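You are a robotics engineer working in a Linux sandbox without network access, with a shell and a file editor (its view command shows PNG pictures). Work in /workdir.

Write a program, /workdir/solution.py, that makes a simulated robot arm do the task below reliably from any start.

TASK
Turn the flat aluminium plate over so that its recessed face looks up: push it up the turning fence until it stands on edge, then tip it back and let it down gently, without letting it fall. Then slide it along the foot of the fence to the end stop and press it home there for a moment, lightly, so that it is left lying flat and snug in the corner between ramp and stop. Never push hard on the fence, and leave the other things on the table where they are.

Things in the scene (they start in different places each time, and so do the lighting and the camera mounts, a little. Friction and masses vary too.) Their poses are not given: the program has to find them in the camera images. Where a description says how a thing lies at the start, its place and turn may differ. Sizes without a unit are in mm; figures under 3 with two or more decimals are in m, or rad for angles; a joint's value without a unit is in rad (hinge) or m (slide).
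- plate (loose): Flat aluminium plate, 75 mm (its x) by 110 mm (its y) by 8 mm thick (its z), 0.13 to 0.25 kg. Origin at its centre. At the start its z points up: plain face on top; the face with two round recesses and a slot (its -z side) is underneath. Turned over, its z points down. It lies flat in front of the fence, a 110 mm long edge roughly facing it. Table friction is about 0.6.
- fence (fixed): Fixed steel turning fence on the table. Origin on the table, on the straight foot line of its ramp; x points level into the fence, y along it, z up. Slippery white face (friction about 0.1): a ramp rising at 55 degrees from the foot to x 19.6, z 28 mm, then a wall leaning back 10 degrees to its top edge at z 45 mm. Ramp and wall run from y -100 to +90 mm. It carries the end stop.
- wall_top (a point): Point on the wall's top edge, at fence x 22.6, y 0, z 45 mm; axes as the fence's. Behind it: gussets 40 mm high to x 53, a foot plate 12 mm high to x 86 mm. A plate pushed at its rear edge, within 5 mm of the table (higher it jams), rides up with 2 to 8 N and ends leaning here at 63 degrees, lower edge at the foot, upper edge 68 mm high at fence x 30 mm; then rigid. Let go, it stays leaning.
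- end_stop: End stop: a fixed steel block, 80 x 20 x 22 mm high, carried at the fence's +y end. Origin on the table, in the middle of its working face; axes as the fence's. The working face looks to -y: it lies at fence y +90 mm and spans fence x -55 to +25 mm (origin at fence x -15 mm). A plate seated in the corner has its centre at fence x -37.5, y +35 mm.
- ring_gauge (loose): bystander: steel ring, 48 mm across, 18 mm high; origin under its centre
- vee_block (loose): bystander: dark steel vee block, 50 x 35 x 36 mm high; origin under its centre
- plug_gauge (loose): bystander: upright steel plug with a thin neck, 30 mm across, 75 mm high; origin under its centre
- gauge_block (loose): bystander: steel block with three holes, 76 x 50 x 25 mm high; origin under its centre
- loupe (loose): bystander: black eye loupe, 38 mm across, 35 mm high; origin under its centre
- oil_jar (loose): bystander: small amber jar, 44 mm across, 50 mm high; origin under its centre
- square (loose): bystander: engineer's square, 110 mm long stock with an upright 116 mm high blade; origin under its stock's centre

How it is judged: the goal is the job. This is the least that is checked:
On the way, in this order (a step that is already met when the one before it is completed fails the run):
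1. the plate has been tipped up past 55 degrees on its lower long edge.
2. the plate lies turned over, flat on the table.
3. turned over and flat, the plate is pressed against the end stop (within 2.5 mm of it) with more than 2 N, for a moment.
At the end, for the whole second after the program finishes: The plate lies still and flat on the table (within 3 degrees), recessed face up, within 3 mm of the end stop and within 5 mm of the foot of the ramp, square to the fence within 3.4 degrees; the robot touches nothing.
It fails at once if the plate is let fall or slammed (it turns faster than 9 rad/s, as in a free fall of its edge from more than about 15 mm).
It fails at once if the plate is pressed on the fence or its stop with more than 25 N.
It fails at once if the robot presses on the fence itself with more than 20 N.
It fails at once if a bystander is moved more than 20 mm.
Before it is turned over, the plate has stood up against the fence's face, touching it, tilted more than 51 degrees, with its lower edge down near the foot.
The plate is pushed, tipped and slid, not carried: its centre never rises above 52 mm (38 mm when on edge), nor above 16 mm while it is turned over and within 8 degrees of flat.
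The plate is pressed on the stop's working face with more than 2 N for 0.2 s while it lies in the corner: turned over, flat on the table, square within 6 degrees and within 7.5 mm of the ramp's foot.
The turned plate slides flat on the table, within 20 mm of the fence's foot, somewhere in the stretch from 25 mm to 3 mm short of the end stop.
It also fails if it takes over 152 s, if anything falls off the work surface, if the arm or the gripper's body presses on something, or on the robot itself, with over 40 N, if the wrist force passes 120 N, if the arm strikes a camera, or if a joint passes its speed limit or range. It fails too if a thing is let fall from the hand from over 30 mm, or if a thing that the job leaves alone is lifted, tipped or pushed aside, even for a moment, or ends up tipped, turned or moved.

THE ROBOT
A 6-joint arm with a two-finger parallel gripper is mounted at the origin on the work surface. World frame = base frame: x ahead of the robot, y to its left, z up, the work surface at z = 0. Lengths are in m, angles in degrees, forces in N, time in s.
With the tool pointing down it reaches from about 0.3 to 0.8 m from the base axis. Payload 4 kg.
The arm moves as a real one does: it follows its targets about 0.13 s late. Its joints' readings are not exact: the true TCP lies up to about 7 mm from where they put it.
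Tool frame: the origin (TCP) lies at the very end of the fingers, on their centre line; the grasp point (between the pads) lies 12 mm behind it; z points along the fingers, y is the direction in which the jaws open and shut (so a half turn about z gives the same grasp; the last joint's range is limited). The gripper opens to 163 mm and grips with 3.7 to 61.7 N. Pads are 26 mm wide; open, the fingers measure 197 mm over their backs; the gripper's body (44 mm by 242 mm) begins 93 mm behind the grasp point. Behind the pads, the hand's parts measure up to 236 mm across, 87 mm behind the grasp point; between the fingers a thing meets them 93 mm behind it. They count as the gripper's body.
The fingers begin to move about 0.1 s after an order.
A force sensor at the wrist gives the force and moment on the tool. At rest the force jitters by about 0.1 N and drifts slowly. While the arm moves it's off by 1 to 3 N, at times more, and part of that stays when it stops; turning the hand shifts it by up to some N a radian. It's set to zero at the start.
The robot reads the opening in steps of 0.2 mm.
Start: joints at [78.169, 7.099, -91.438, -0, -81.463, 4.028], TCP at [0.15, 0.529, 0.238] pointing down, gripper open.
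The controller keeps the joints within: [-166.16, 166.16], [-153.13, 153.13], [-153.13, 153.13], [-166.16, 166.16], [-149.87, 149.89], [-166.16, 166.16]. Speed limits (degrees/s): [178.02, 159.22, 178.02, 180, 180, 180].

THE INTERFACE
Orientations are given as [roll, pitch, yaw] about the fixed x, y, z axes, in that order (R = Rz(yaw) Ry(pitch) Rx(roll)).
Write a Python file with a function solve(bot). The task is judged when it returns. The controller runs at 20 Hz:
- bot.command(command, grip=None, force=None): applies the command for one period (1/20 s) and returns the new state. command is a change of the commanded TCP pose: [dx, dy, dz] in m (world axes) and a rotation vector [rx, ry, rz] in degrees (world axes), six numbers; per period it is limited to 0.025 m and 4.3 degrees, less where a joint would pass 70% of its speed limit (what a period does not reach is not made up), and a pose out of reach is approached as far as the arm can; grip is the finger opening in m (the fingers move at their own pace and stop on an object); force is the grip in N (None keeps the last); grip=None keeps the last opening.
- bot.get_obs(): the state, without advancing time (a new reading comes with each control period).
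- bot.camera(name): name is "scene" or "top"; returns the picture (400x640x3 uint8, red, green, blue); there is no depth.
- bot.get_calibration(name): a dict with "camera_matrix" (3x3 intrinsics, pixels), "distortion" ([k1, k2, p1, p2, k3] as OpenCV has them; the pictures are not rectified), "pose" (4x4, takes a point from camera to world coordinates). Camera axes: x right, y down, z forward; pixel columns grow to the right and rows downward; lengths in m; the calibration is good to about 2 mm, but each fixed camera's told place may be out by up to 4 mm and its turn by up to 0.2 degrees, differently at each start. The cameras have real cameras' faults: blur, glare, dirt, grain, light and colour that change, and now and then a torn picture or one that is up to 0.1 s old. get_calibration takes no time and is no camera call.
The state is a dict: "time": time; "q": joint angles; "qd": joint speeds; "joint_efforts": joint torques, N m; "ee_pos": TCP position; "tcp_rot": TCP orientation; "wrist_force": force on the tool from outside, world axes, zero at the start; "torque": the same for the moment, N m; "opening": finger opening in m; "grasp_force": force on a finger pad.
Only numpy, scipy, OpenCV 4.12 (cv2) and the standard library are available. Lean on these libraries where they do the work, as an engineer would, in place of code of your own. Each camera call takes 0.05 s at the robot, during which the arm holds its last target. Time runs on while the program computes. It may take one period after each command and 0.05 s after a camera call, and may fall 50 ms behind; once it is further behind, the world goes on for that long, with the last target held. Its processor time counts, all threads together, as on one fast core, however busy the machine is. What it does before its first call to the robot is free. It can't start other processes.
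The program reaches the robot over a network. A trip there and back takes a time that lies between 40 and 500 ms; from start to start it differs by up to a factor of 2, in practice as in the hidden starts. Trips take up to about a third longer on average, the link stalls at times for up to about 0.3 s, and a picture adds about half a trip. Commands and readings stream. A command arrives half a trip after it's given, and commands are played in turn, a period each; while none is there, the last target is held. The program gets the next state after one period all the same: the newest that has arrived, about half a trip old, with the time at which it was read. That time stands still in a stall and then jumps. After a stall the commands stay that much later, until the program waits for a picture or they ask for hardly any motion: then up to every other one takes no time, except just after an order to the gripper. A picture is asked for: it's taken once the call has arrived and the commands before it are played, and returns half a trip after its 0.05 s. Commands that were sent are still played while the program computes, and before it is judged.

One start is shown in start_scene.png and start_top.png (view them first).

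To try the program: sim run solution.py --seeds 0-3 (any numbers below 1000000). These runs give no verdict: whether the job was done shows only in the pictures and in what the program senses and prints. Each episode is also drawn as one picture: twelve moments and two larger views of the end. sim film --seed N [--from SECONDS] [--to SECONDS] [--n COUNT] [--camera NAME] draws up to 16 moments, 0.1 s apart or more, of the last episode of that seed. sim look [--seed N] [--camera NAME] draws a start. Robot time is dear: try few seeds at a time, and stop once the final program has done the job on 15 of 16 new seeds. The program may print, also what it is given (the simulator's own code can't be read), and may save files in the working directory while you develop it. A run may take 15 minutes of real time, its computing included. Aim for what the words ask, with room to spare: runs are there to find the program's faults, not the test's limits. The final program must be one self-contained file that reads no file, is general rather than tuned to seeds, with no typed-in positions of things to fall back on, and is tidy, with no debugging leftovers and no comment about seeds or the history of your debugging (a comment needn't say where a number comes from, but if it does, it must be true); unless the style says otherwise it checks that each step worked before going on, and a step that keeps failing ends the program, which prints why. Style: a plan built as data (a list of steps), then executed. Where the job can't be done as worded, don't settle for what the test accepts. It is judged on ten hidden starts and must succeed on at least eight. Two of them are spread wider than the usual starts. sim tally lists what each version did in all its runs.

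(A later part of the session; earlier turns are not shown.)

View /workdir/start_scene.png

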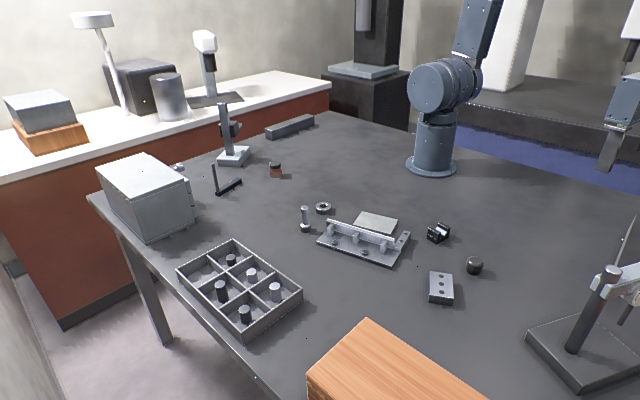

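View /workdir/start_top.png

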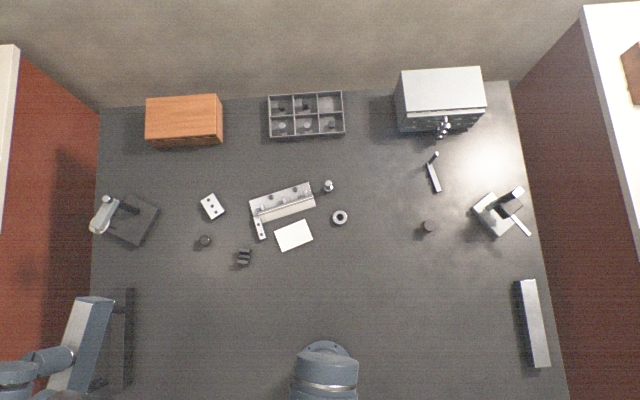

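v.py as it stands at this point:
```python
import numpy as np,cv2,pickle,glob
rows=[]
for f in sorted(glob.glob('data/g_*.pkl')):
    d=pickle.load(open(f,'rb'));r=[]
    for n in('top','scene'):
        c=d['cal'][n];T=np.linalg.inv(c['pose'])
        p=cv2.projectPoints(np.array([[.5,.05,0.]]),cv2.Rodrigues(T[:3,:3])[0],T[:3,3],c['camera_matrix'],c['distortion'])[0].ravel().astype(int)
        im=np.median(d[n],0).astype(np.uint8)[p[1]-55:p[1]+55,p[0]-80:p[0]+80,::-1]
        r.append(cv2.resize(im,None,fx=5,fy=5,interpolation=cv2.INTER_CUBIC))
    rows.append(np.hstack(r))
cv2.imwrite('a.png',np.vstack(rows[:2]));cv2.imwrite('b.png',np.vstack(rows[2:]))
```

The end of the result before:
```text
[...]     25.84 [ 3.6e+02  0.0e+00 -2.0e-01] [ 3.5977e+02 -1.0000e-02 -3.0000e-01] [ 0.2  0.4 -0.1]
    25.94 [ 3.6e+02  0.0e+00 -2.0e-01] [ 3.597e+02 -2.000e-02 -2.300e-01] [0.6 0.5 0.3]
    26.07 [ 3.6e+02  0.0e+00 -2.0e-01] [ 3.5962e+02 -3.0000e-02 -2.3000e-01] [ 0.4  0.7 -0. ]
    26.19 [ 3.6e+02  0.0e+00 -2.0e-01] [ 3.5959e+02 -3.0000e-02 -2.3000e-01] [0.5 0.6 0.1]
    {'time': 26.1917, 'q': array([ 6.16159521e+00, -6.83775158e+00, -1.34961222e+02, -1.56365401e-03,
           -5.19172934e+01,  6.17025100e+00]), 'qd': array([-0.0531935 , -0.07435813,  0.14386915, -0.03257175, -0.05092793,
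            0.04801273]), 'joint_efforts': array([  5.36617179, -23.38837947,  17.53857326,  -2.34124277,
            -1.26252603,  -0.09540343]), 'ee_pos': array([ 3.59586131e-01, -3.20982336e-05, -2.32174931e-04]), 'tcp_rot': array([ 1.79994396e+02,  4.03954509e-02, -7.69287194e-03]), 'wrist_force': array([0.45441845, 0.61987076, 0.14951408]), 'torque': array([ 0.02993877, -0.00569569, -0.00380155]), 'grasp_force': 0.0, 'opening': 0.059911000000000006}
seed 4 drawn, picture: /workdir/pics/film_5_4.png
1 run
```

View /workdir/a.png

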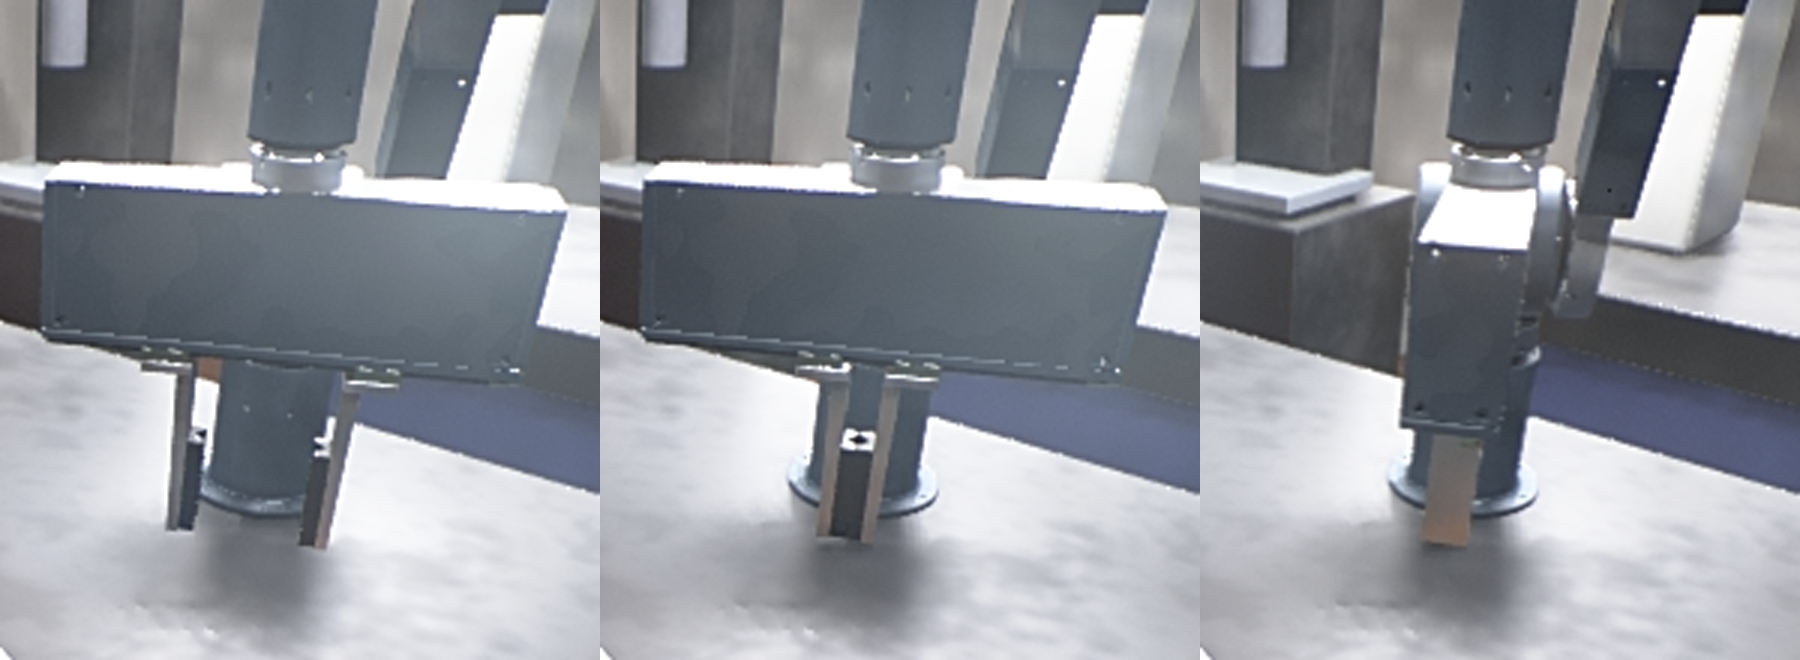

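```bash
cd /workdir; for s in $(seq 10 33); do f=$(sim look --seed $s --camera top | awk '{print $2}'); cp $f data/look_$s.png; done; python3 -c "
import cv2,numpy as np
I=[cv2.resize(cv2.imread('data/look_%d.png'%s)[130:290,200:420],None,fx=1.5,fy=1.5,interpolation=cv2.INTER_CUBIC) for s in range(10,34)]
cv2.imwrite('a.png',np.vstack([np.hstack(I[i:i+6]) for i in range(0,24,6)]))"
```

View /workdir/a.png

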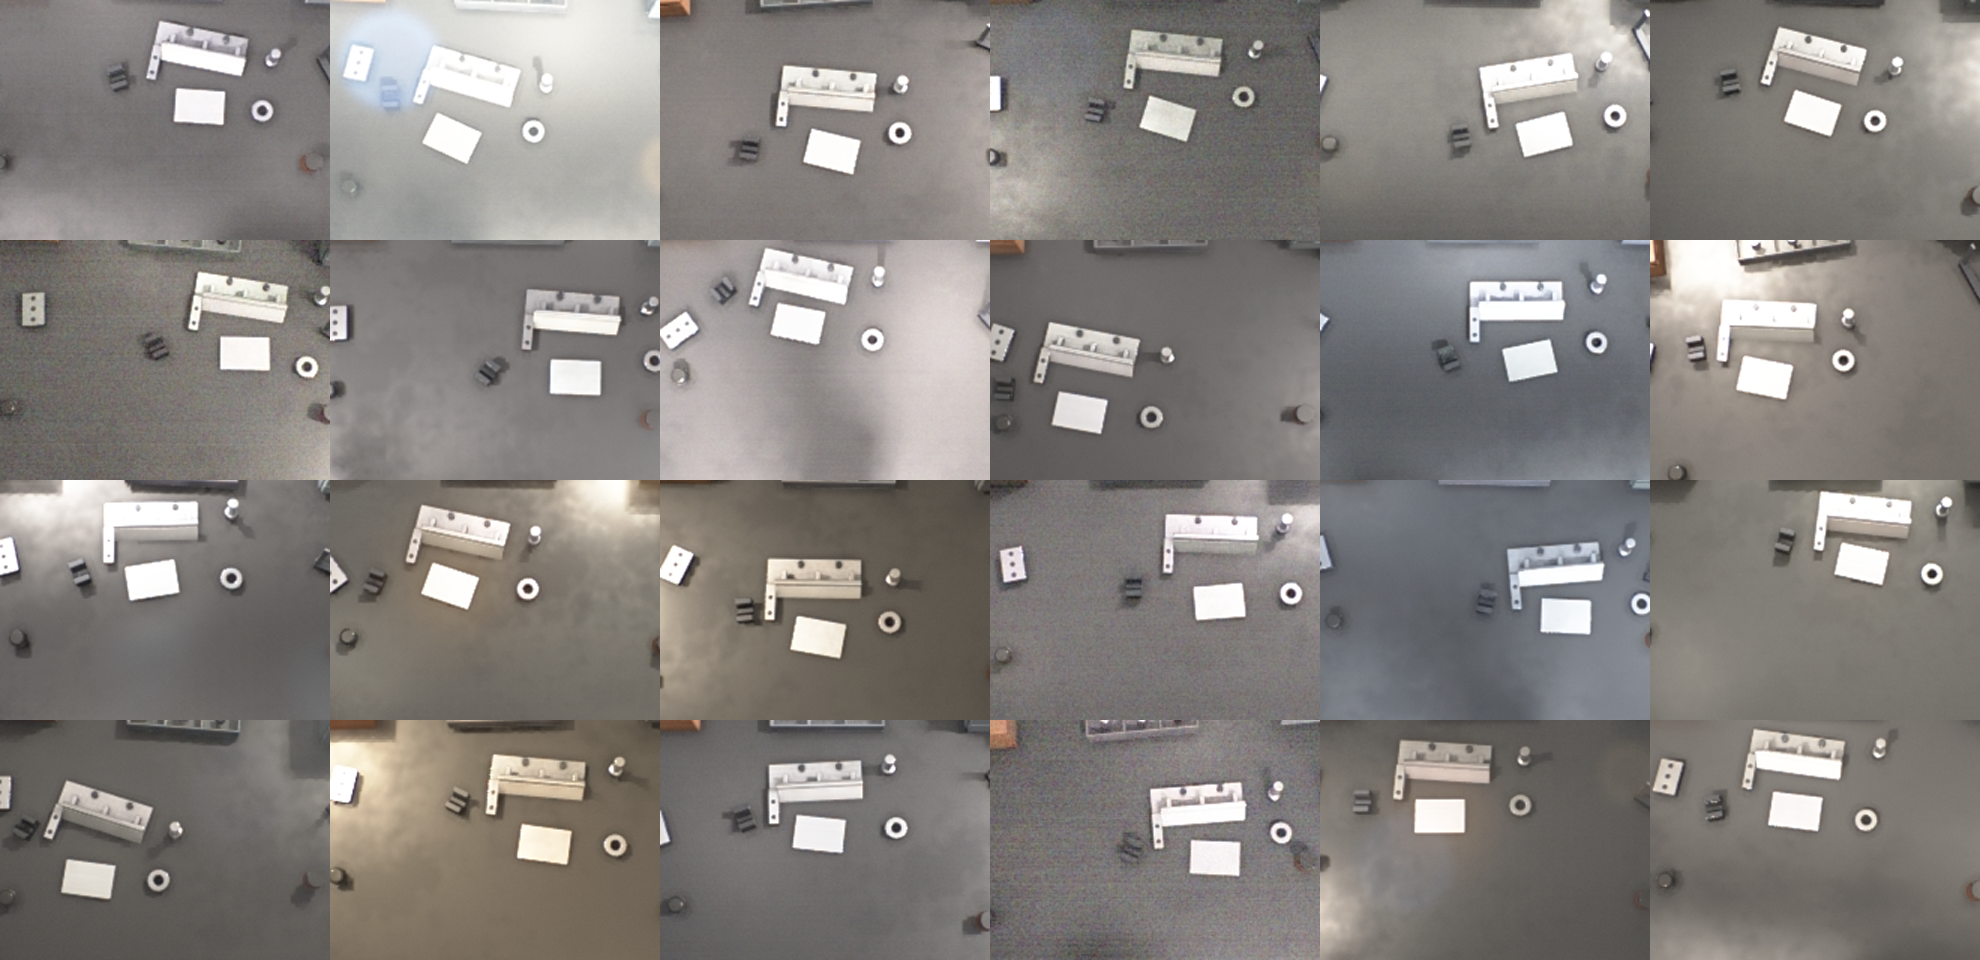

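```bash
cd /workdir; mkdir -p dev; cat > dev/p1.py <<'E'
"""Turn a plate over against a fence and seat it at the end stop.

The plate is lined up, pushed up the ramp, pinched lightly by its short ends and swung back and
down about its lower edge, which stays on the table. It is then slid into the corner and pressed
home. The job is the list PLAN at the end of the file. Lengths are in m, angles in rad unless
named otherwise, and places are in the fence's frame unless named otherwise.
"""
from collections import namedtuple

import cv2
import numpy as np
from scipy.ndimage import map_coordinates
from scipy.optimize import least_squares
from scipy.spatial.transform import Rotation

MM = 0.001
PERIOD = 0.05

PLATE_WIDTH, PLATE_LENGTH, PLATE_THICKNESS = 75 * MM, 110 * MM, 8 * MM
STOP_Y = 90 * MM
LEAN = np.arctan2(45, 22.6)
SEAT = np.array([-PLATE_WIDTH / 2, STOP_Y - PLATE_LENGTH / 2])
FINGER_HALF_WIDTH, FINGER_THICKNESS = 13 * MM, 17 * MM


class StepFailed(Exception):
    """A step did not have the effect it was meant to have."""


def require(condition, reason):
    if not condition:
        raise StepFailed(reason)


def place(pose, points):
    """Points of a frame that stands at the planar pose (x, y, yaw), in the parent frame."""
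    return Rotation.from_euler("z", pose[2]).apply(points) + [pose[0], pose[1], 0]


def compose(pose, inner):
    return np.array([*place(pose, [inner[0], inner[1], 0])[:2], pose[2] + inner[2]])


def invert(pose):
    return compose([0, 0, -pose[2]], [-pose[0], -pose[1], 0])


# ---------------------------------------------------------------- vision

Outline = namedtuple("Outline", "points inward")
Fit = namedtuple("Fit", "pose bloom support")


def outline(*chains):
    """Sample chains of corners (in mm) that run with the bright side on their left."""
    points, inward = [], []
    for chain in chains:
        corners = np.array(chain) * MM
        for a, b in zip(corners, corners[1:]):
            length = np.linalg.norm(b - a)
            along = (b - a) / length
            for s in np.linspace(5 * MM, length - 5 * MM, max(2, int(length / (6 * MM)))):
                points.append(a + s * along)
                inward.append([-along[1], along[0], 0])
    return Outline(np.array(points), np.array(inward))


FOOT_PLATE_EDGES = [(30, 110, 12), (86, 110, 12), (86, -100, 12), (50, -100, 12)][::-1]
STOP_EDGES = [(25, 110, 22), (-55, 110, 22), (-55, 90, 22), (-10, 90, 22)]
FENCE_OUTLINES = {
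    "top": outline(FOOT_PLATE_EDGES, STOP_EDGES, [(0, 85, 0), (0, -100, 0)]),
    "scene": outline(FOOT_PLATE_EDGES, STOP_EDGES, [(22.6, 70, 45), (22.6, -100, 45)]),
}
PLATE_CORNERS = [(-37.5, 55, 8), (-37.5, -55, 8), (37.5, -55, 8), (37.5, 55, 8)]
PLATE_OUTLINE = outline(PLATE_CORNERS + PLATE_CORNERS[:1])
PLATE_OUTLINE_AT_FOOT = outline(PLATE_CORNERS[3:] + PLATE_CORNERS[:3])
PLATE_OUTLINE_IN_CORNER = outline(PLATE_CORNERS[:3])
MIN_SUPPORT = 0.65


class View:
    """One fixed camera, its newest picture, and where it sees the fence."""

    def __init__(self, bot, name):
        self.bot, self.name = bot, name
        calibration = bot.get_calibration(name)
        self.matrix = np.array(calibration["camera_matrix"], float)
        self.distortion = np.array(calibration["distortion"], float)
        self.from_world = np.linalg.inv(calibration["pose"])[:3]
        self.grey = self.fence = self.bloom = None

    def snap(self, count):
        """Take the median of several pictures, which drops tears and grain."""
        pictures = [self.bot.camera(self.name).mean(axis=2) for _ in range(count)]
        self.grey = np.median(pictures, axis=0).astype(np.float32)

    def project(self, points):
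        turn = cv2.Rodrigues(self.from_world[:, :3])[0]
        return cv2.projectPoints(points, turn, self.from_world[:, 3], self.matrix, self.distortion)[0][:, 0]

    def edge_directions(self, corner, cell, size, height):
        """Brightness gradient of about unit length, on a level grid at the given height."""
        grid = np.array([[cell, 0, corner[0]], [0, cell, corner[1]], [0, 0, height], [0, 0, 1]])
        maps = cv2.initUndistortRectifyMap(self.matrix, self.distortion, np.linalg.inv(self.from_world @ grid),
                                           np.eye(3), size, cv2.CV_32FC1)
        plan = cv2.GaussianBlur(cv2.remap(self.grey, *maps, cv2.INTER_LINEAR), (0, 0), 0.8)
        gradient = np.dstack(np.gradient(plan)[::-1])
        return gradient / (np.linalg.norm(gradient, axis=2, keepdims=True) + 4)

    def search(self, shape, centre, reach):
        """Best match of an outline among the world poses within reach (x, y, yaw) of centre."""
        cell = 3 * MM
        margin = int(np.linalg.norm(shape.points, axis=1).max() / cell) + 2
        nx, ny = (2 * np.array(reach[:2]) / cell).astype(int) + 1
        first = np.array(centre[:2]) - reach[:2]
        size = (int(nx + 2 * margin), int(ny + 2 * margin))
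        layers = {z: self.edge_directions(first - margin * cell, cell, size, z) for z in set(shape.points[:, 2])}
        matches = []
        for yaw in centre[2] + np.arange(-reach[2], reach[2] + 1e-9, np.radians(2.5)):
            cells = np.rint(place([0, 0, yaw], shape.points)[:, :2] / cell).astype(int) + margin
            normals = place([0, 0, yaw], shape.inward)[:, :2].astype(np.float32)
            score = sum(cv2.transform(layers[z][j:j + ny, i:i + nx], normal[None])
                        for (i, j), normal, z in zip(cells, normals, shape.points[:, 2]))
            _, best, _, where = cv2.minMaxLoc(score)
            matches.append((best, *(first + cell * np.array(where)), yaw))
        return np.array(max(matches)[1:])

    def nearest_edges(self, shape, pose, window):
        """For each outline point: the nearby dark-to-bright edge, its normal, and whether it is clear."""
        pixels = self.project(place(pose, shape.points))
        along = self.project(place(pose, shape.points + MM * np.cross(shape.inward, [0, 0, 1]))) - pixels
        normals = along[:, ::-1] * [1, -1] / np.linalg.norm(along, axis=1, keepdims=True)
        offsets = np.arange(-window, window + 0.01, 0.1)

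        def brightness(shift):
            spots = pixels[:, None] + (offsets + shift)[:, None] * normals[:, None]
            return map_coordinates(self.grey, [spots[..., 1], spots[..., 0]], order=3, prefilter=False)

        rise = brightness(0.7) - brightness(-0.7)
        peak = rise.argmax(axis=1)
        clear = (rise.max(axis=1) > 7) & (peak > 0) & (peak < len(offsets) - 1)
        return pixels + offsets[peak, None] * normals, normals, clear

    def find(self, shape, centre, reach, bloom=None):
        """Fit an outline to the picture. Bloom, the pixels by which bright things swell, is fitted unless given."""
        values = np.append(self.search(shape, centre, reach), [0.0] if bloom is None else [])
        for window in (2.5, 1.8, 1.8):
            edges, normals, clear = self.nearest_edges(shape, values[:3], window)

            def misfit(v):
                gaps = ((self.project(place(v[:3], shape.points)) - edges) * normals).sum(axis=1)
                return clear * (gaps - (v[3] if bloom is None else bloom))

            values = least_squares(misfit, values, loss="cauchy", f_scale=0.3, x_scale="jac").x
        support = np.mean(clear & (np.abs(misfit(values)) < 0.7))
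        return Fit(values[:3], values[3] if bloom is None else bloom, support)
E
cat > dev/tv.py <<'E'
import sys,pickle,glob,time; sys.path.insert(0,'dev')
from p1 import *
np.set_printoptions(precision=1,suppress=True)
class B:
    def __init__(s,d): s.d=d;s.i=0
    def get_calibration(s,n): return s.d['cal'][n]
    def camera(s,n): s.i+=1; return s.d[n][s.i%len(s.d[n])]
U=np.array([1e3,1e3,57.3])
ds=[pickle.load(open(f,'rb')) for f in sorted(glob.glob('data/g_*.pkl'))]
if len(sys.argv)>1: ds=[{'cal':ds[3]['cal'],'top':[cv2.imread(f)]} for f in sorted(glob.glob('data/look*'))]
rows=[]
for d in ds:
    r=[]
    for n in('top','scene'):
        if n not in d: continue
        t=time.process_time();v=View(B(d),n);v.snap(3)
        f=v.find(FENCE_OUTLINES[n],[.58,0,0],[.27,.4,np.radians(50)])
        p=v.find(PLATE_OUTLINE,compose(f.pose,[-.12,0,0]),[.1,.1,np.radians(45)])
        print(n,f.pose*U,'%.2f %.2f'%f[1:],compose(invert(f.pose),p.pose)*U,'%.2f %.2f'%p[1:],'%.2fs'%(time.process_time()-t))
        c=v.project(place(f.pose,[[-.03,0,0]]))[0].astype(int)-[60,50]
        im=cv2.resize(d[n][0][c[1]:c[1]+100,c[0]:c[0]+120,::-1],None,fx=5,fy=5,interpolation=cv2.INTER_CUBIC)
        for q in np.vstack([v.project(place(f.pose,FENCE_OUTLINES[n].points)),v.project(place(p.pose,PLATE_OUTLINE.points))]):
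            cv2.circle(im,tuple(np.rint((q-c+.5)*5-.5).astype(int).tolist()),1,(0,0,255),-1)
        r.append(im)
    rows.append(np.vstack(r))
if len(sys.argv)==1: cv2.imwrite('a.png',np.hstack(rows[1:4]))
E
python3 dev/tv.py; python3 dev/tv.py l
```

View /workdir/a.png

```text
top [630.8 146.6  12.8] 0.16 1.00 [-100.2  -12.1   -1.8] 0.12 1.00 0.73s
scene [637.7 142.7  12.8] 0.19 1.00 [-98.8 -11.5  -2.1] -0.01 1.00 0.71s
top [602.6 -42.9 -12.3] 0.09 1.00 [-86.8 -13.5  -7.4] 0.27 1.00 0.73s
scene [604.5 -41.3 -12. ] 0.38 1.00 [-87.3 -13.7  -7.6] 0.48 1.00 0.71s
top [609.1  33.6 -11.7] 0.11 1.00 [-88.2  -3.1 -10. ] 0.12 1.00 0.78s
scene [604.6  39.  -11.7] 0.22 1.00 [-86.   -1.7 -10. ] 0.08 1.00 0.95s
top [618.7 -93.3 -14. ] 0.11 1.00 [-77.8   2.4   5.4] 0.20 1.00 0.85s
scene [609.5 -95.2 -14. ] 0.37 1.00 [-78.2   1.8   5.7] 0.38 1.00 1.03s
top [604.6 -15.7   2.4] 0.06 1.00 [-111.3  -11.8   -7.6] 0.16 1.00 1.09s
scene [603.8 -12.5   2.2] 0.34 1.00 [-109.3  -11.9   -7.7] 0.06 1.00 0.95s
top [625.4 -80.7 -13.3] 0.07 0.94 [-90.1 -19.2   8. ] 0.01 1.00 0.92s
top [563.6  57.2 -17.7] 0.24 0.91 [-104.     5.2   -8.3] 0.04 1.00 1.08s
top [533.2  -9.5  -6.5] -0.05 0.95 [-97.8 -17.4  -8.6] 0.18 1.00 1.16s
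top [615.6 -49.   -7.5] -0.05 0.99 [-110.3    4.5  -11.2] -0.08 1.00 1.18s
top [ 553.9 -111.7    8.1] 0.16 1.00 [-86.5  -7.4   4.9] 0.27 1.00 1.21s
top [609.5  -2.8 -16.3] -0.19 0.96 [-87.4 -19.3  -3.4] 0.02 1.00 1.09s
top [ 602.5 -171.6  -10.8] -0.18 0.96 [-84.2 -23.4   8.2] -0.10 1.00 1.04s
top [ 567.7 -176.6   -6.2] 0.08 0.98 [-105.4  -12.3    2.9] 0.12 1.00 1.07s
top [658.5  46.4 -14.6] 0.11 0.94 [-69.9  -6.6   1.8] 0.11 1.00 1.03s
top [488.5 145.5 -12.4] -0.24 0.94 [-98.6  -3.1   1.1] -0.13 1.00 1.09s
top [596.5 -79.8  -0.9] 0.11 0.94 [-95.2 -22.   11.5] -0.03 1.00 1.09s
top [554.3 100.2  -3.8] 0.12 0.84 [-87.2   4.   -8.7] 0.38 1.00 1.17s
top [646.4  23.1  -0.5] 0.22 0.86 [-95.4   2.9   8.5] 0.38 1.00 1.18s
top [620.4  77.  -13.5] -0.16 0.99 [-84.2   1.3  -6.4] 0.12 1.00 1.17s
top [510.8  18.2  -2.1] -0.08 1.00 [-88.3  -7.4  -9.3] 0.02 1.00 1.20s
top [ 611.3 -133.2   -3.1] -0.26 0.94 [-113.   -16.5    6.4] -0.00 1.00 1.14s
top [ 539.6 -167.9    3.5] -0.06 0.94 [-76.1  -6.3  -7.4] -0.09 1.00 1.17s
top [ 657.1 -117.    -7.6] 0.13 0.98 [-72.4  -0.1  -6.7] 0.11 1.00 1.10s
top [529.3 144.3 -19.2] -0.25 0.99 [-109.8  -14.    10.4] -0.17 1.00 1.05s
top [604.1 -99.1  -6.5] 0.14 1.00 [-109.9  -23.7   -2.9] 0.21 1.00 1.10s
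top [597.2  11.7   1.4] -0.04 1.00 [-78.8   1.3  -8.7] 0.05 1.00 1.07s
top [ 541.  -106.8    3.3] -0.09 0.94 [-81.  -21.3  -7.3] -0.16 1.00 1.12s
top [646.   87.   -4.9] 0.10 1.00 [-85.4   4.4   3.8] 0.24 1.00 1.19s
top [662.5  40.9  -9.6] 0.28 0.99 [-90.3 -15.    1.2] 0.36 1.00 1.12s
```

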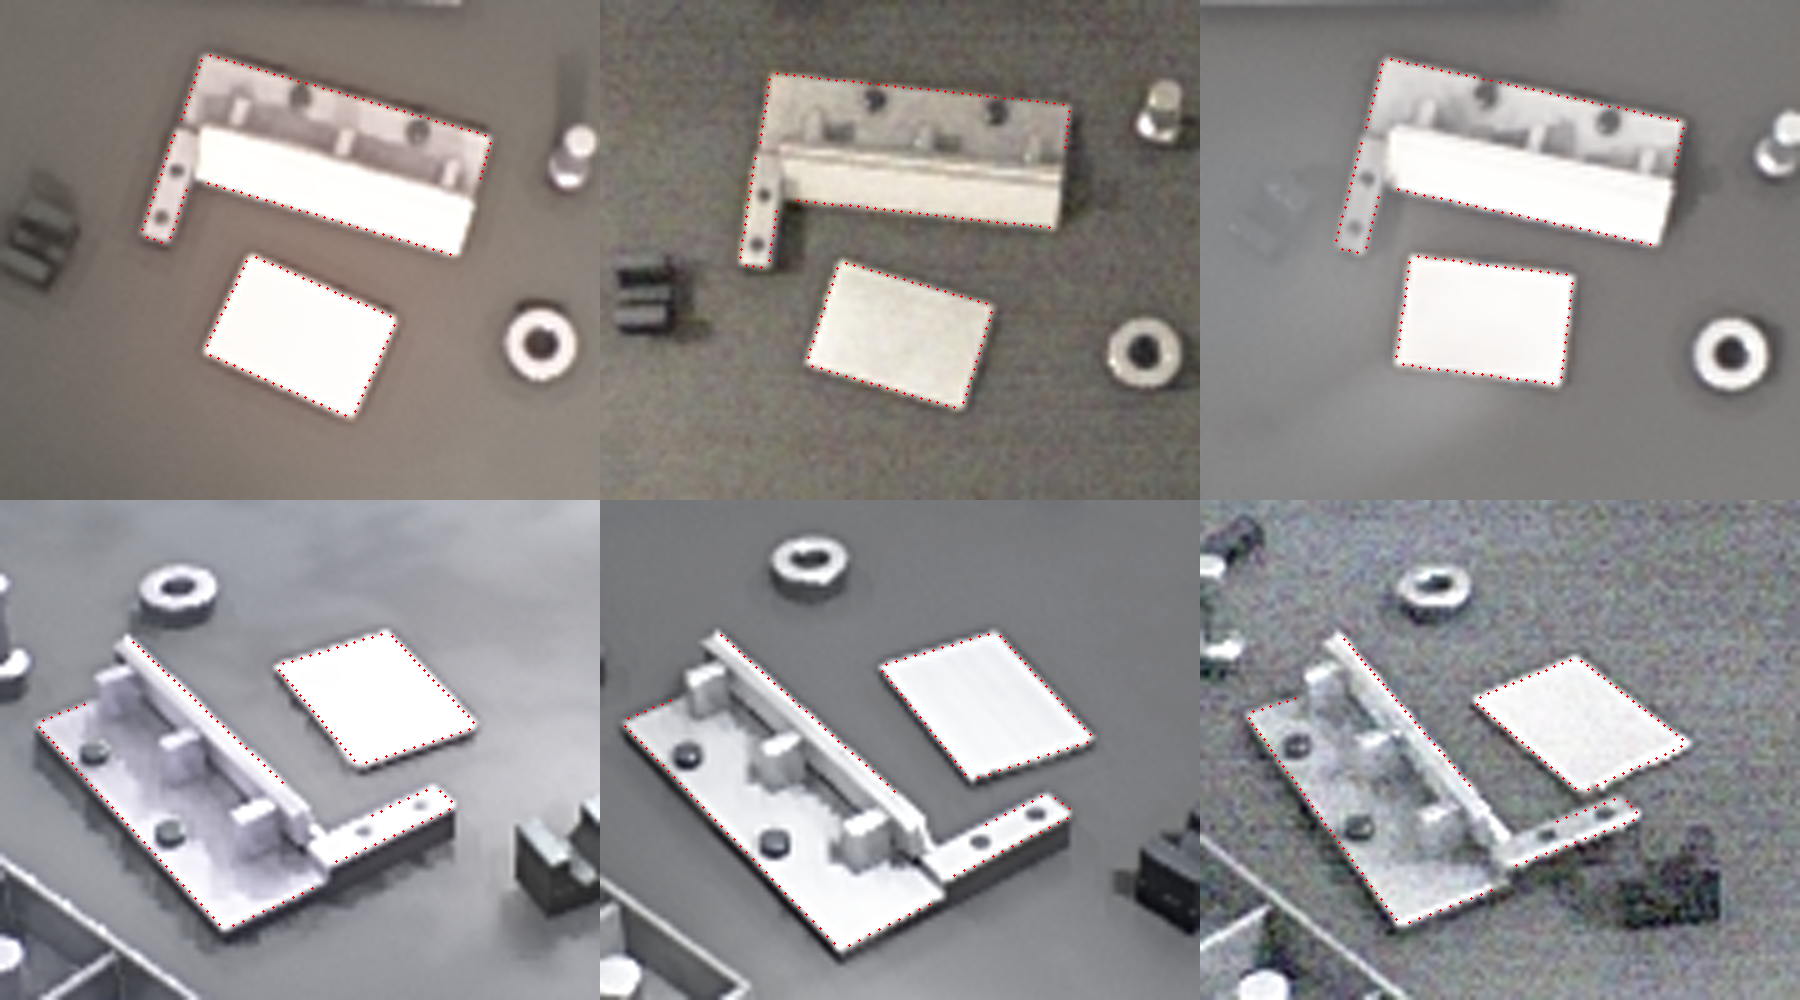

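```bash
cd /workdir; cat > dev/p2.py <<'E'


# ---------------------------------------------------------------- arm

FEEDBACK_DELAY = 0.9
LIGHT_GRIP, FIRM_GRIP = 4.0, 15.0


class Arm:
    """Streams hand poses (x, y, z, yaw, tilt) given in the fence's frame.

    At yaw 0 the jaws open along the fence; a positive tilt leans the hand away from the fence.
    """

    def __init__(self, bot):
        self.bot = bot
        self.state = bot.get_obs()
        self.position = np.array(self.state["ee_pos"], float)
        self.rotation = Rotation.from_euler("xyz", self.state["tcp_rot"], degrees=True)
        self.opening, self.grip_force = self.state["opening"], FIRM_GRIP
        self.fence, self.table = np.zeros(3), 0.0

    @property
    def pose(self):
        _, pitch, yaw = self.rotation.as_euler("xyz")
        x, y, yaw = compose(invert(self.fence), [*self.position[:2], yaw])
        return np.array([x, y, self.position[2] - self.table, yaw, -pitch])

    @property
    def measured(self):
        return place(invert(self.fence), self.state["ee_pos"]) - [0, 0, self.table]

    @property
    def force(self):
        return place([0, 0, -self.fence[2]], self.state["wrist_force"])

    def send(self, pose):
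        position = place(self.fence, pose[:3]) + [0, 0, self.table]
        rotation = Rotation.from_euler("xyz", [np.pi, -pose[4], self.fence[2] + pose[3]])
        turn = (rotation * self.rotation.inv()).as_rotvec(degrees=True)
        self.state = self.bot.command([*(position - self.position), *turn], self.opening, self.grip_force)
        self.position, self.rotation = position, rotation

    def move(self, speed=0.12, seconds=0.4, opening=None, **changes):
        """Ease to the changed coordinates at the given mean speed, taking at least the given time."""
        start, start_opening = self.pose, self.opening
        way = np.array([changes.get(k, v) for k, v in zip(("x", "y", "z", "yaw", "tilt"), start)]) - start
        seconds = max(seconds, np.linalg.norm(way[:3]) / speed, np.abs(way[3:]).max() / np.radians(35))
        for share in eased(seconds):
            if opening is not None:
                self.opening = start_opening + share * (opening - start_opening)
            self.send(start + share * way)

    def hold(self, seconds):
        """Stand still; return the force felt at the end."""
        pose, forces = self.pose, []
        for _ in range(round(seconds / PERIOD)):
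            self.send(pose)
            forces.append(self.force)
        return np.median(forces[-5:], axis=0)

    def settle(self):
        """Wait until the readings show the hand at its target; return the force felt there."""
        force = self.hold(FEEDBACK_DELAY)
        for _ in range(8):
            if np.linalg.norm(self.measured - self.pose[:3]) < 2 * MM:
                return force
            force = self.hold(0.25)
        raise StepFailed("the hand did not reach its target")

    def feel(self, direction, reach, speed, threshold):
        """Creep until the opposing force has risen by threshold, and back off. Return the contact's place or None."""
        rest, start = self.settle(), self.pose
        step = np.array([*direction, 0, 0])
        for travel in np.arange(0, reach, speed * PERIOD):
            self.send(start + travel * step)
            if (rest - self.force) @ direction > threshold:
                contact = self.measured
                for _ in range(3):
                    self.send(self.pose - MM * step)
                return contact
        return None

    def pinch(self, force):
        """Close slowly on the plate's short ends."""
        self.grip_force = force
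        self.move(opening=PLATE_LENGTH - 10 * MM, seconds=1.2)
        self.settle()
        return self.holds_plate()

    def holds_plate(self):
        return abs(self.state["opening"] - PLATE_LENGTH) < 4 * MM


def eased(seconds):
    """Shares of a smooth move, one for each period."""
    return (1 - np.cos(np.linspace(0, np.pi, int(np.ceil(seconds / PERIOD)) + 1)[1:])) / 2


# ---------------------------------------------------------------- steps

TRAVEL_Z, HOP_Z, SKIM_Z = 140 * MM, 30 * MM, 2 * MM
LANE_Y = 0.0
LINED_UP_X = -60 * MM
PUSH_OPENING = 50 * MM
PINCH_OPENING = PLATE_LENGTH + 14 * MM
PINCH_DEPTH = 10 * MM


class Job:
    """What the steps share: the arm, the cameras, and the plate's last known flat pose."""

    def __init__(self, bot):
        self.arm = Arm(bot)
        self.views = [View(bot, name) for name in FENCE_OUTLINES]
        self.plate = None

    def approach(self, x, y, opening, yaw=0.0):
        """Bring the upright hand over a spot, without coming down on the way."""
        self.arm.move(z=max(self.arm.pose[2], HOP_Z))
        self.arm.move(x=x, y=y, yaw=yaw, tilt=0, opening=opening, speed=0.2, seconds=1.0)
        self.arm.move(z=HOP_Z)

    def look(self, shape, expected):
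        """Swing the arm out of the picture and measure the flat plate near the expected place."""
        arm = self.arm
        arm.move(z=TRAVEL_Z, speed=0.15)
        bearing = np.arctan2(arm.fence[1], arm.fence[0]) + np.radians(35)
        x, y, _ = place(invert(arm.fence), 0.45 * np.array([np.cos(bearing), np.sin(bearing), 0]))
        arm.move(x=x, y=y, speed=0.2)
        for view in self.views * 2:
            view.snap(2)
            bloom = None if shape is PLATE_OUTLINE else view.bloom
            fit = view.find(shape, compose(view.fence, [*expected, 0]), [0.03, 0.03, np.radians(15)], bloom)
            if fit.support > MIN_SUPPORT:
                self.plate = compose(invert(view.fence), fit.pose)
                return view
        raise StepFailed("the plate is not seen lying where it should be")

    def get_behind_plate(self, gap):
        """Put both fingertips just above the table, behind the plate's rear edge."""
        x, y, yaw = self.plate
        self.arm.grip_force = FIRM_GRIP
        self.approach(pusher_x(x) - gap - abs(np.sin(yaw)) * PLATE_LENGTH / 2, y, PUSH_OPENING)
        self.arm.move(z=SKIM_Z, speed=0.04)


def pusher_x(plate_x):
    """Hand x at which the fingers touch the rear edge of the flat plate."""
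    return plate_x - PLATE_WIDTH / 2 - FINGER_HALF_WIDTH


def survey(job):
    """Find the fence, and the plate in front of it, in each camera that shows both clearly."""
    plates = {}
    for view in job.views:
        view.snap(3)
        fence = view.find(FENCE_OUTLINES[view.name], [0.58, 0, 0], [0.27, 0.4, np.radians(50)])
        plate = view.find(PLATE_OUTLINE, compose(fence.pose, [-0.12, 0, 0]), [0.1, 0.1, np.radians(45)])
        if min(fence.support, plate.support) > MIN_SUPPORT:
            view.fence, view.bloom = fence.pose, plate.bloom
            plates[view] = compose(invert(fence.pose), plate.pose)
    require(plates, "no camera shows both the fence and the plate")
    job.views = list(plates)
    job.plate = np.mean(list(plates.values()), axis=0)
    job.arm.fence = np.mean([view.fence for view in job.views], axis=0)


def touch_table(job):
    """Come down astride the plate, clear of the end stop, and feel for the table's height."""
    arm, opening = job.arm, PLATE_LENGTH + 34 * MM
    finger_corner_x = compose(job.plate, [FINGER_HALF_WIDTH, opening / 2 + FINGER_THICKNESS, 0])[0]
    setback = np.clip(finger_corner_x + 70 * MM, 0, 32 * MM)
    x, y, yaw = compose(job.plate, [-setback, 0, 0])
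    job.approach(x, y, opening, yaw)
    arm.move(z=8 * MM, speed=0.03)
    contact = arm.feel([0, 0, -1], reach=18 * MM, speed=1.2 * MM, threshold=2.0)
    require(contact is not None, "the table was not felt")
    arm.table += contact[2]


def line_up(job):
    """Square the plate in the lane, then use its place in the picture to correct the hand's frame."""
    arm = job.arm
    arm.move(z=SKIM_Z)
    require(arm.pinch(FIRM_GRIP), "the plate is not between the jaws")
    shift = min(0, LINED_UP_X - 20 * MM - job.plate[0])
    arm.move(x=arm.pose[0] + shift, y=LANE_Y, yaw=0, speed=0.03, seconds=1.0)
    arm.hold(0.2)
    arm.move(opening=PINCH_OPENING, seconds=0.7)
    job.plate = np.array([job.plate[0] + shift, LANE_Y, 0])
    job.get_behind_plate(gap=15 * MM)
    arm.move(x=pusher_x(LINED_UP_X), speed=0.03)
    arm.hold(0.3)
    arm.move(x=arm.pose[0] - 4 * MM)
    job.look(PLATE_OUTLINE, (LINED_UP_X, LANE_Y))
    error = job.plate - [LINED_UP_X, LANE_Y, 0]
    require(np.hypot(*error[:2]) < 18 * MM and abs(error[2]) < np.radians(3), "the plate did not line up")
    arm.fence = compose(arm.fence, [-error[0], -error[1], 0])


def push_up(job):
    """Push the rear edge to the foot of the ramp, until the plate is felt to lean rigidly."""
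    arm = job.arm
    end_x = -PLATE_THICKNESS * np.sin(LEAN) - FINGER_HALF_WIDTH
    job.get_behind_plate(gap=5 * MM)
    arm.move(x=end_x - 3.5 * MM, speed=0.016)
    contact = arm.feel([1, 0, 0], reach=8 * MM, speed=0.8 * MM, threshold=4.0)
    require(contact is not None, "the plate was not felt standing against the fence")


def swing_pose(angle):
    """Hand pose that pinches the upper edge of the plate standing at this angle on its lower edge.

    Up to the vertical the hand turns with the plate. Beyond it the plate pivots between the
    pads, and the hand comes upright again so that the fingertips can reach the table.
    """
    degrees = np.degrees(angle)
    along, across = np.array([np.cos(angle), np.sin(angle)]), np.array([-np.sin(angle), np.cos(angle)])
    if degrees <= 90:
        lower_edge = PLATE_THICKNESS / 2 * across
    else:
        lower_edge = np.array([-PLATE_THICKNESS, 0]) - PLATE_THICKNESS / 2 * across
    pivot = lower_edge + (PLATE_WIDTH - PINCH_DEPTH / 2) * along
    most_tilt = np.pi / 2 - LEAN
    tilt = np.interp(degrees, [np.degrees(LEAN), 90, 110, 160], [0, most_tilt, most_tilt, 0])
    keep_down = np.interp(degrees, [np.degrees(LEAN), 90], [0, 1 * MM])
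    x, z = pivot + PINCH_DEPTH / 2 * np.array([np.sin(tilt), -np.cos(tilt)]) - keep_down
    return np.array([x, LANE_Y, max(z, 0.7 * MM), 0, tilt])


def pinch_upper_edge(job):
    arm = job.arm
    x, y, z, _, _ = swing_pose(LEAN)
    arm.move(x=-30 * MM, opening=arm.opening)
    arm.move(z=z, opening=PINCH_OPENING, seconds=1.0)
    arm.settle()
    require(arm.state["opening"] > PINCH_OPENING - 2 * MM, "the jaws did not open")
    arm.move(x=x, y=y, speed=0.05)
    require(arm.pinch(LIGHT_GRIP), "no standing plate is between the jaws")


def let_down(job):
    """Tip the plate back over its lower edge and lower it onto the table."""
    arm = job.arm
    for share in eased(9.0):
        arm.send(swing_pose(LEAN + share * (np.pi - LEAN)))
        require(arm.holds_plate(), "the plate slipped out of the jaws")
    arm.settle()
    require(arm.holds_plate(), "the plate slipped out of the jaws")
    arm.move(opening=PINCH_OPENING, seconds=1.5)
    arm.hold(1.0)


def check_turned(job):
    job.look(PLATE_OUTLINE_AT_FOOT, (SEAT[0] - PLATE_THICKNESS, LANE_Y))


def push_to_foot(job):
    arm = job.arm
    job.get_behind_plate(gap=5 * MM)
    arm.move(x=pusher_x(SEAT[0] - 0.5 * MM), speed=0.01)
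    arm.hold(0.3)
    arm.move(x=arm.pose[0] - 4 * MM)


def press_home(job):
    arm = job.arm
    behind = PLATE_LENGTH / 2 + FINGER_THICKNESS
    job.approach(SEAT[0], job.plate[1] - behind - 5 * MM, 0.0)
    arm.move(z=SKIM_Z, speed=0.04)
    arm.grip_force = LIGHT_GRIP
    arm.move(y=SEAT[1] - behind - 3 * MM, speed=0.015)
    rest = arm.settle()
    for opening in np.arange(0, 14 * MM, 0.07 * MM):
        arm.opening = opening
        if (rest - arm.hold(PERIOD))[1] > 11:
            break
    arm.hold(1)
    arm.move(opening=0.0)
    arm.hold(0.5)
    job.look(PLATE_OUTLINE_IN_CORNER, SEAT)


Step = namedtuple("Step", "name action tries")
PLAN = [
    Step("find the fence and the plate", survey, 3),
    Step("feel for the table", touch_table, 1),
    Step("line the plate up", line_up, 1),
    Step("push the plate up the fence", push_up, 1),
    Step("pinch the plate's upper edge", pinch_upper_edge, 1),
    Step("tip the plate back and let it down", let_down, 1),
    Step("check that the plate lies turned over", check_turned, 2),
    Step("push the plate to the foot", push_to_foot, 1),
    Step("press the plate home", press_home, 1),
]


def run_step(job, step):
    for attempt in range(1, step.tries + 1):
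        try:
            step.action(job)
            return True
        except StepFailed as reason:
            print(f"Could not {step.name} (try {attempt} of {step.tries}): {reason}.")
    return False


def solve(bot):
    job = Job(bot)
    done = all(run_step(job, step) for step in PLAN)
    print("Done: the plate lies turned over in the corner." if done else "Stopped: the job is not done.")
E
cat > dev/wrap.py <<'E'

import pickle
np.set_printoptions(precision=1,suppress=True)
_solve,_run,_find,_feel=solve,run_step,View.find,Arm.feel
class _B:
    def __init__(s,b): s.b=b;s.log=[];s.pics=[];s.step='';s.job=None
    def __getattr__(s,n): return getattr(s.b,n)
    def command(s,*a):
        r=s.b.command(*a);A=s.job.arm
        s.log.append((s.step,r,A.position.copy(),A.fence.copy(),A.table,A.opening));return r
    def camera(s,n):
        p=s.b.camera(n);s.pics.append((s.step,n,p));return p
def run_step(job,step):
    b=job.arm.bot;b.job=job;b.step=step.action.__name__;r=_run(job,step)
    print('%5.1f'%b.get_obs()['time'],b.step,job.plate*[1e3,1e3,57.3],job.arm.fence*[1e3,1e3,57.3]);return r
def _f(s,*a):
    r=_find(s,*a)
    if r.support<.93: print('   fit',s.name,'%.2f %.2f'%r[1:])
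    return r
def _g(s,*a,**k):
    r=_feel(s,*a,**k);print('   contact',None if r is None else r*1e3);return r
View.find=_f;Arm.feel=_g
def solve(bot):
    b=_B(bot);cal={n:bot.get_calibration(n) for n in('top','scene')};i='%d'%(abs(cal['top']['pose'][0][3])*1e7);print('id',i)
    try:_solve(b)
    finally:pickle.dump((b.log,b.pics,cal,{v.name:v.fence for v in b.job.views}),open('/workdir/data/r_%s.pkl'%i,'wb'))
E
cat > dev/mk.sh <<'E'
cd /workdir; cat dev/p1.py dev/p2.py > solution.py; cat solution.py dev/wrap.py > logged.py
E
cat > dev/show.py <<'E'
import sys,pickle; sys.path.insert(0,'dev')
from p1 import *
np.set_printoptions(precision=1,suppress=True)
log=pickle.load(open('data/r_%s.pkl'%sys.argv[1],'rb'))[0]
for st,s,P,F,T,o in [l for l in log if l[0] in sys.argv[3:]][::int(sys.argv[2])]:
    I=invert(F);print(st[:7],'%.2f'%s['time'],(place(I,P)-[0,0,T])*1e3,(place(I,s['ee_pos'])-[0,0,T])*1e3,'F',place([0,0,-F[2]],s['wrist_force']),'o %.1f %.1f g %.1f'%(o*1e3,s['opening']*1e3,s['grasp_force']))
E
sh dev/mk.sh; sim run logged.py --seeds 0
```

```text
seed 0: ran (106.08 s, 0.95 s of it while the program computed)
  peaks (forces smoothed over 0.04 s; joint_speed as a share of its limit): {'wrist_N': 11.98, 'joint_speed': 0.24}
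  printed:
    id 2507606
      5.8 survey [-78.    2.1   5.4] [614.1 -94.2 -14. ]
       contact [-77.9   2.2  -3.7]
     24.1 touch_table [-78.    2.1   5.4] [614.1 -94.2 -14. ]
     37.1 line_up [-59.3   1.6   0.6] [613.  -95.6 -14. ]
       contact [-19.1   1.6   2.2]
     54.2 push_up [-59.3   1.6   0.6] [613.  -95.6 -14. ]
     59.8 pinch_upper_edge [-59.3   1.6   0.6] [613.  -95.6 -14. ]
     72.2 let_down [-59.3   1.6   0.6] [613.  -95.6 -14. ]
     76.5 check_turned [-46.2   1.6   0.6] [613.  -95.6 -14. ]
     82.1 push_to_foot [-46.2   1.6   0.6] [613.  -95.6 -14. ]
    104.5 press_home [-37.9  35.1   0.4] [613.  -95.6 -14. ]
    Done: the plate lies turned over in the corner.
seed 0 drawn, picture: /workdir/pics/film_6_0.png
1 run
```

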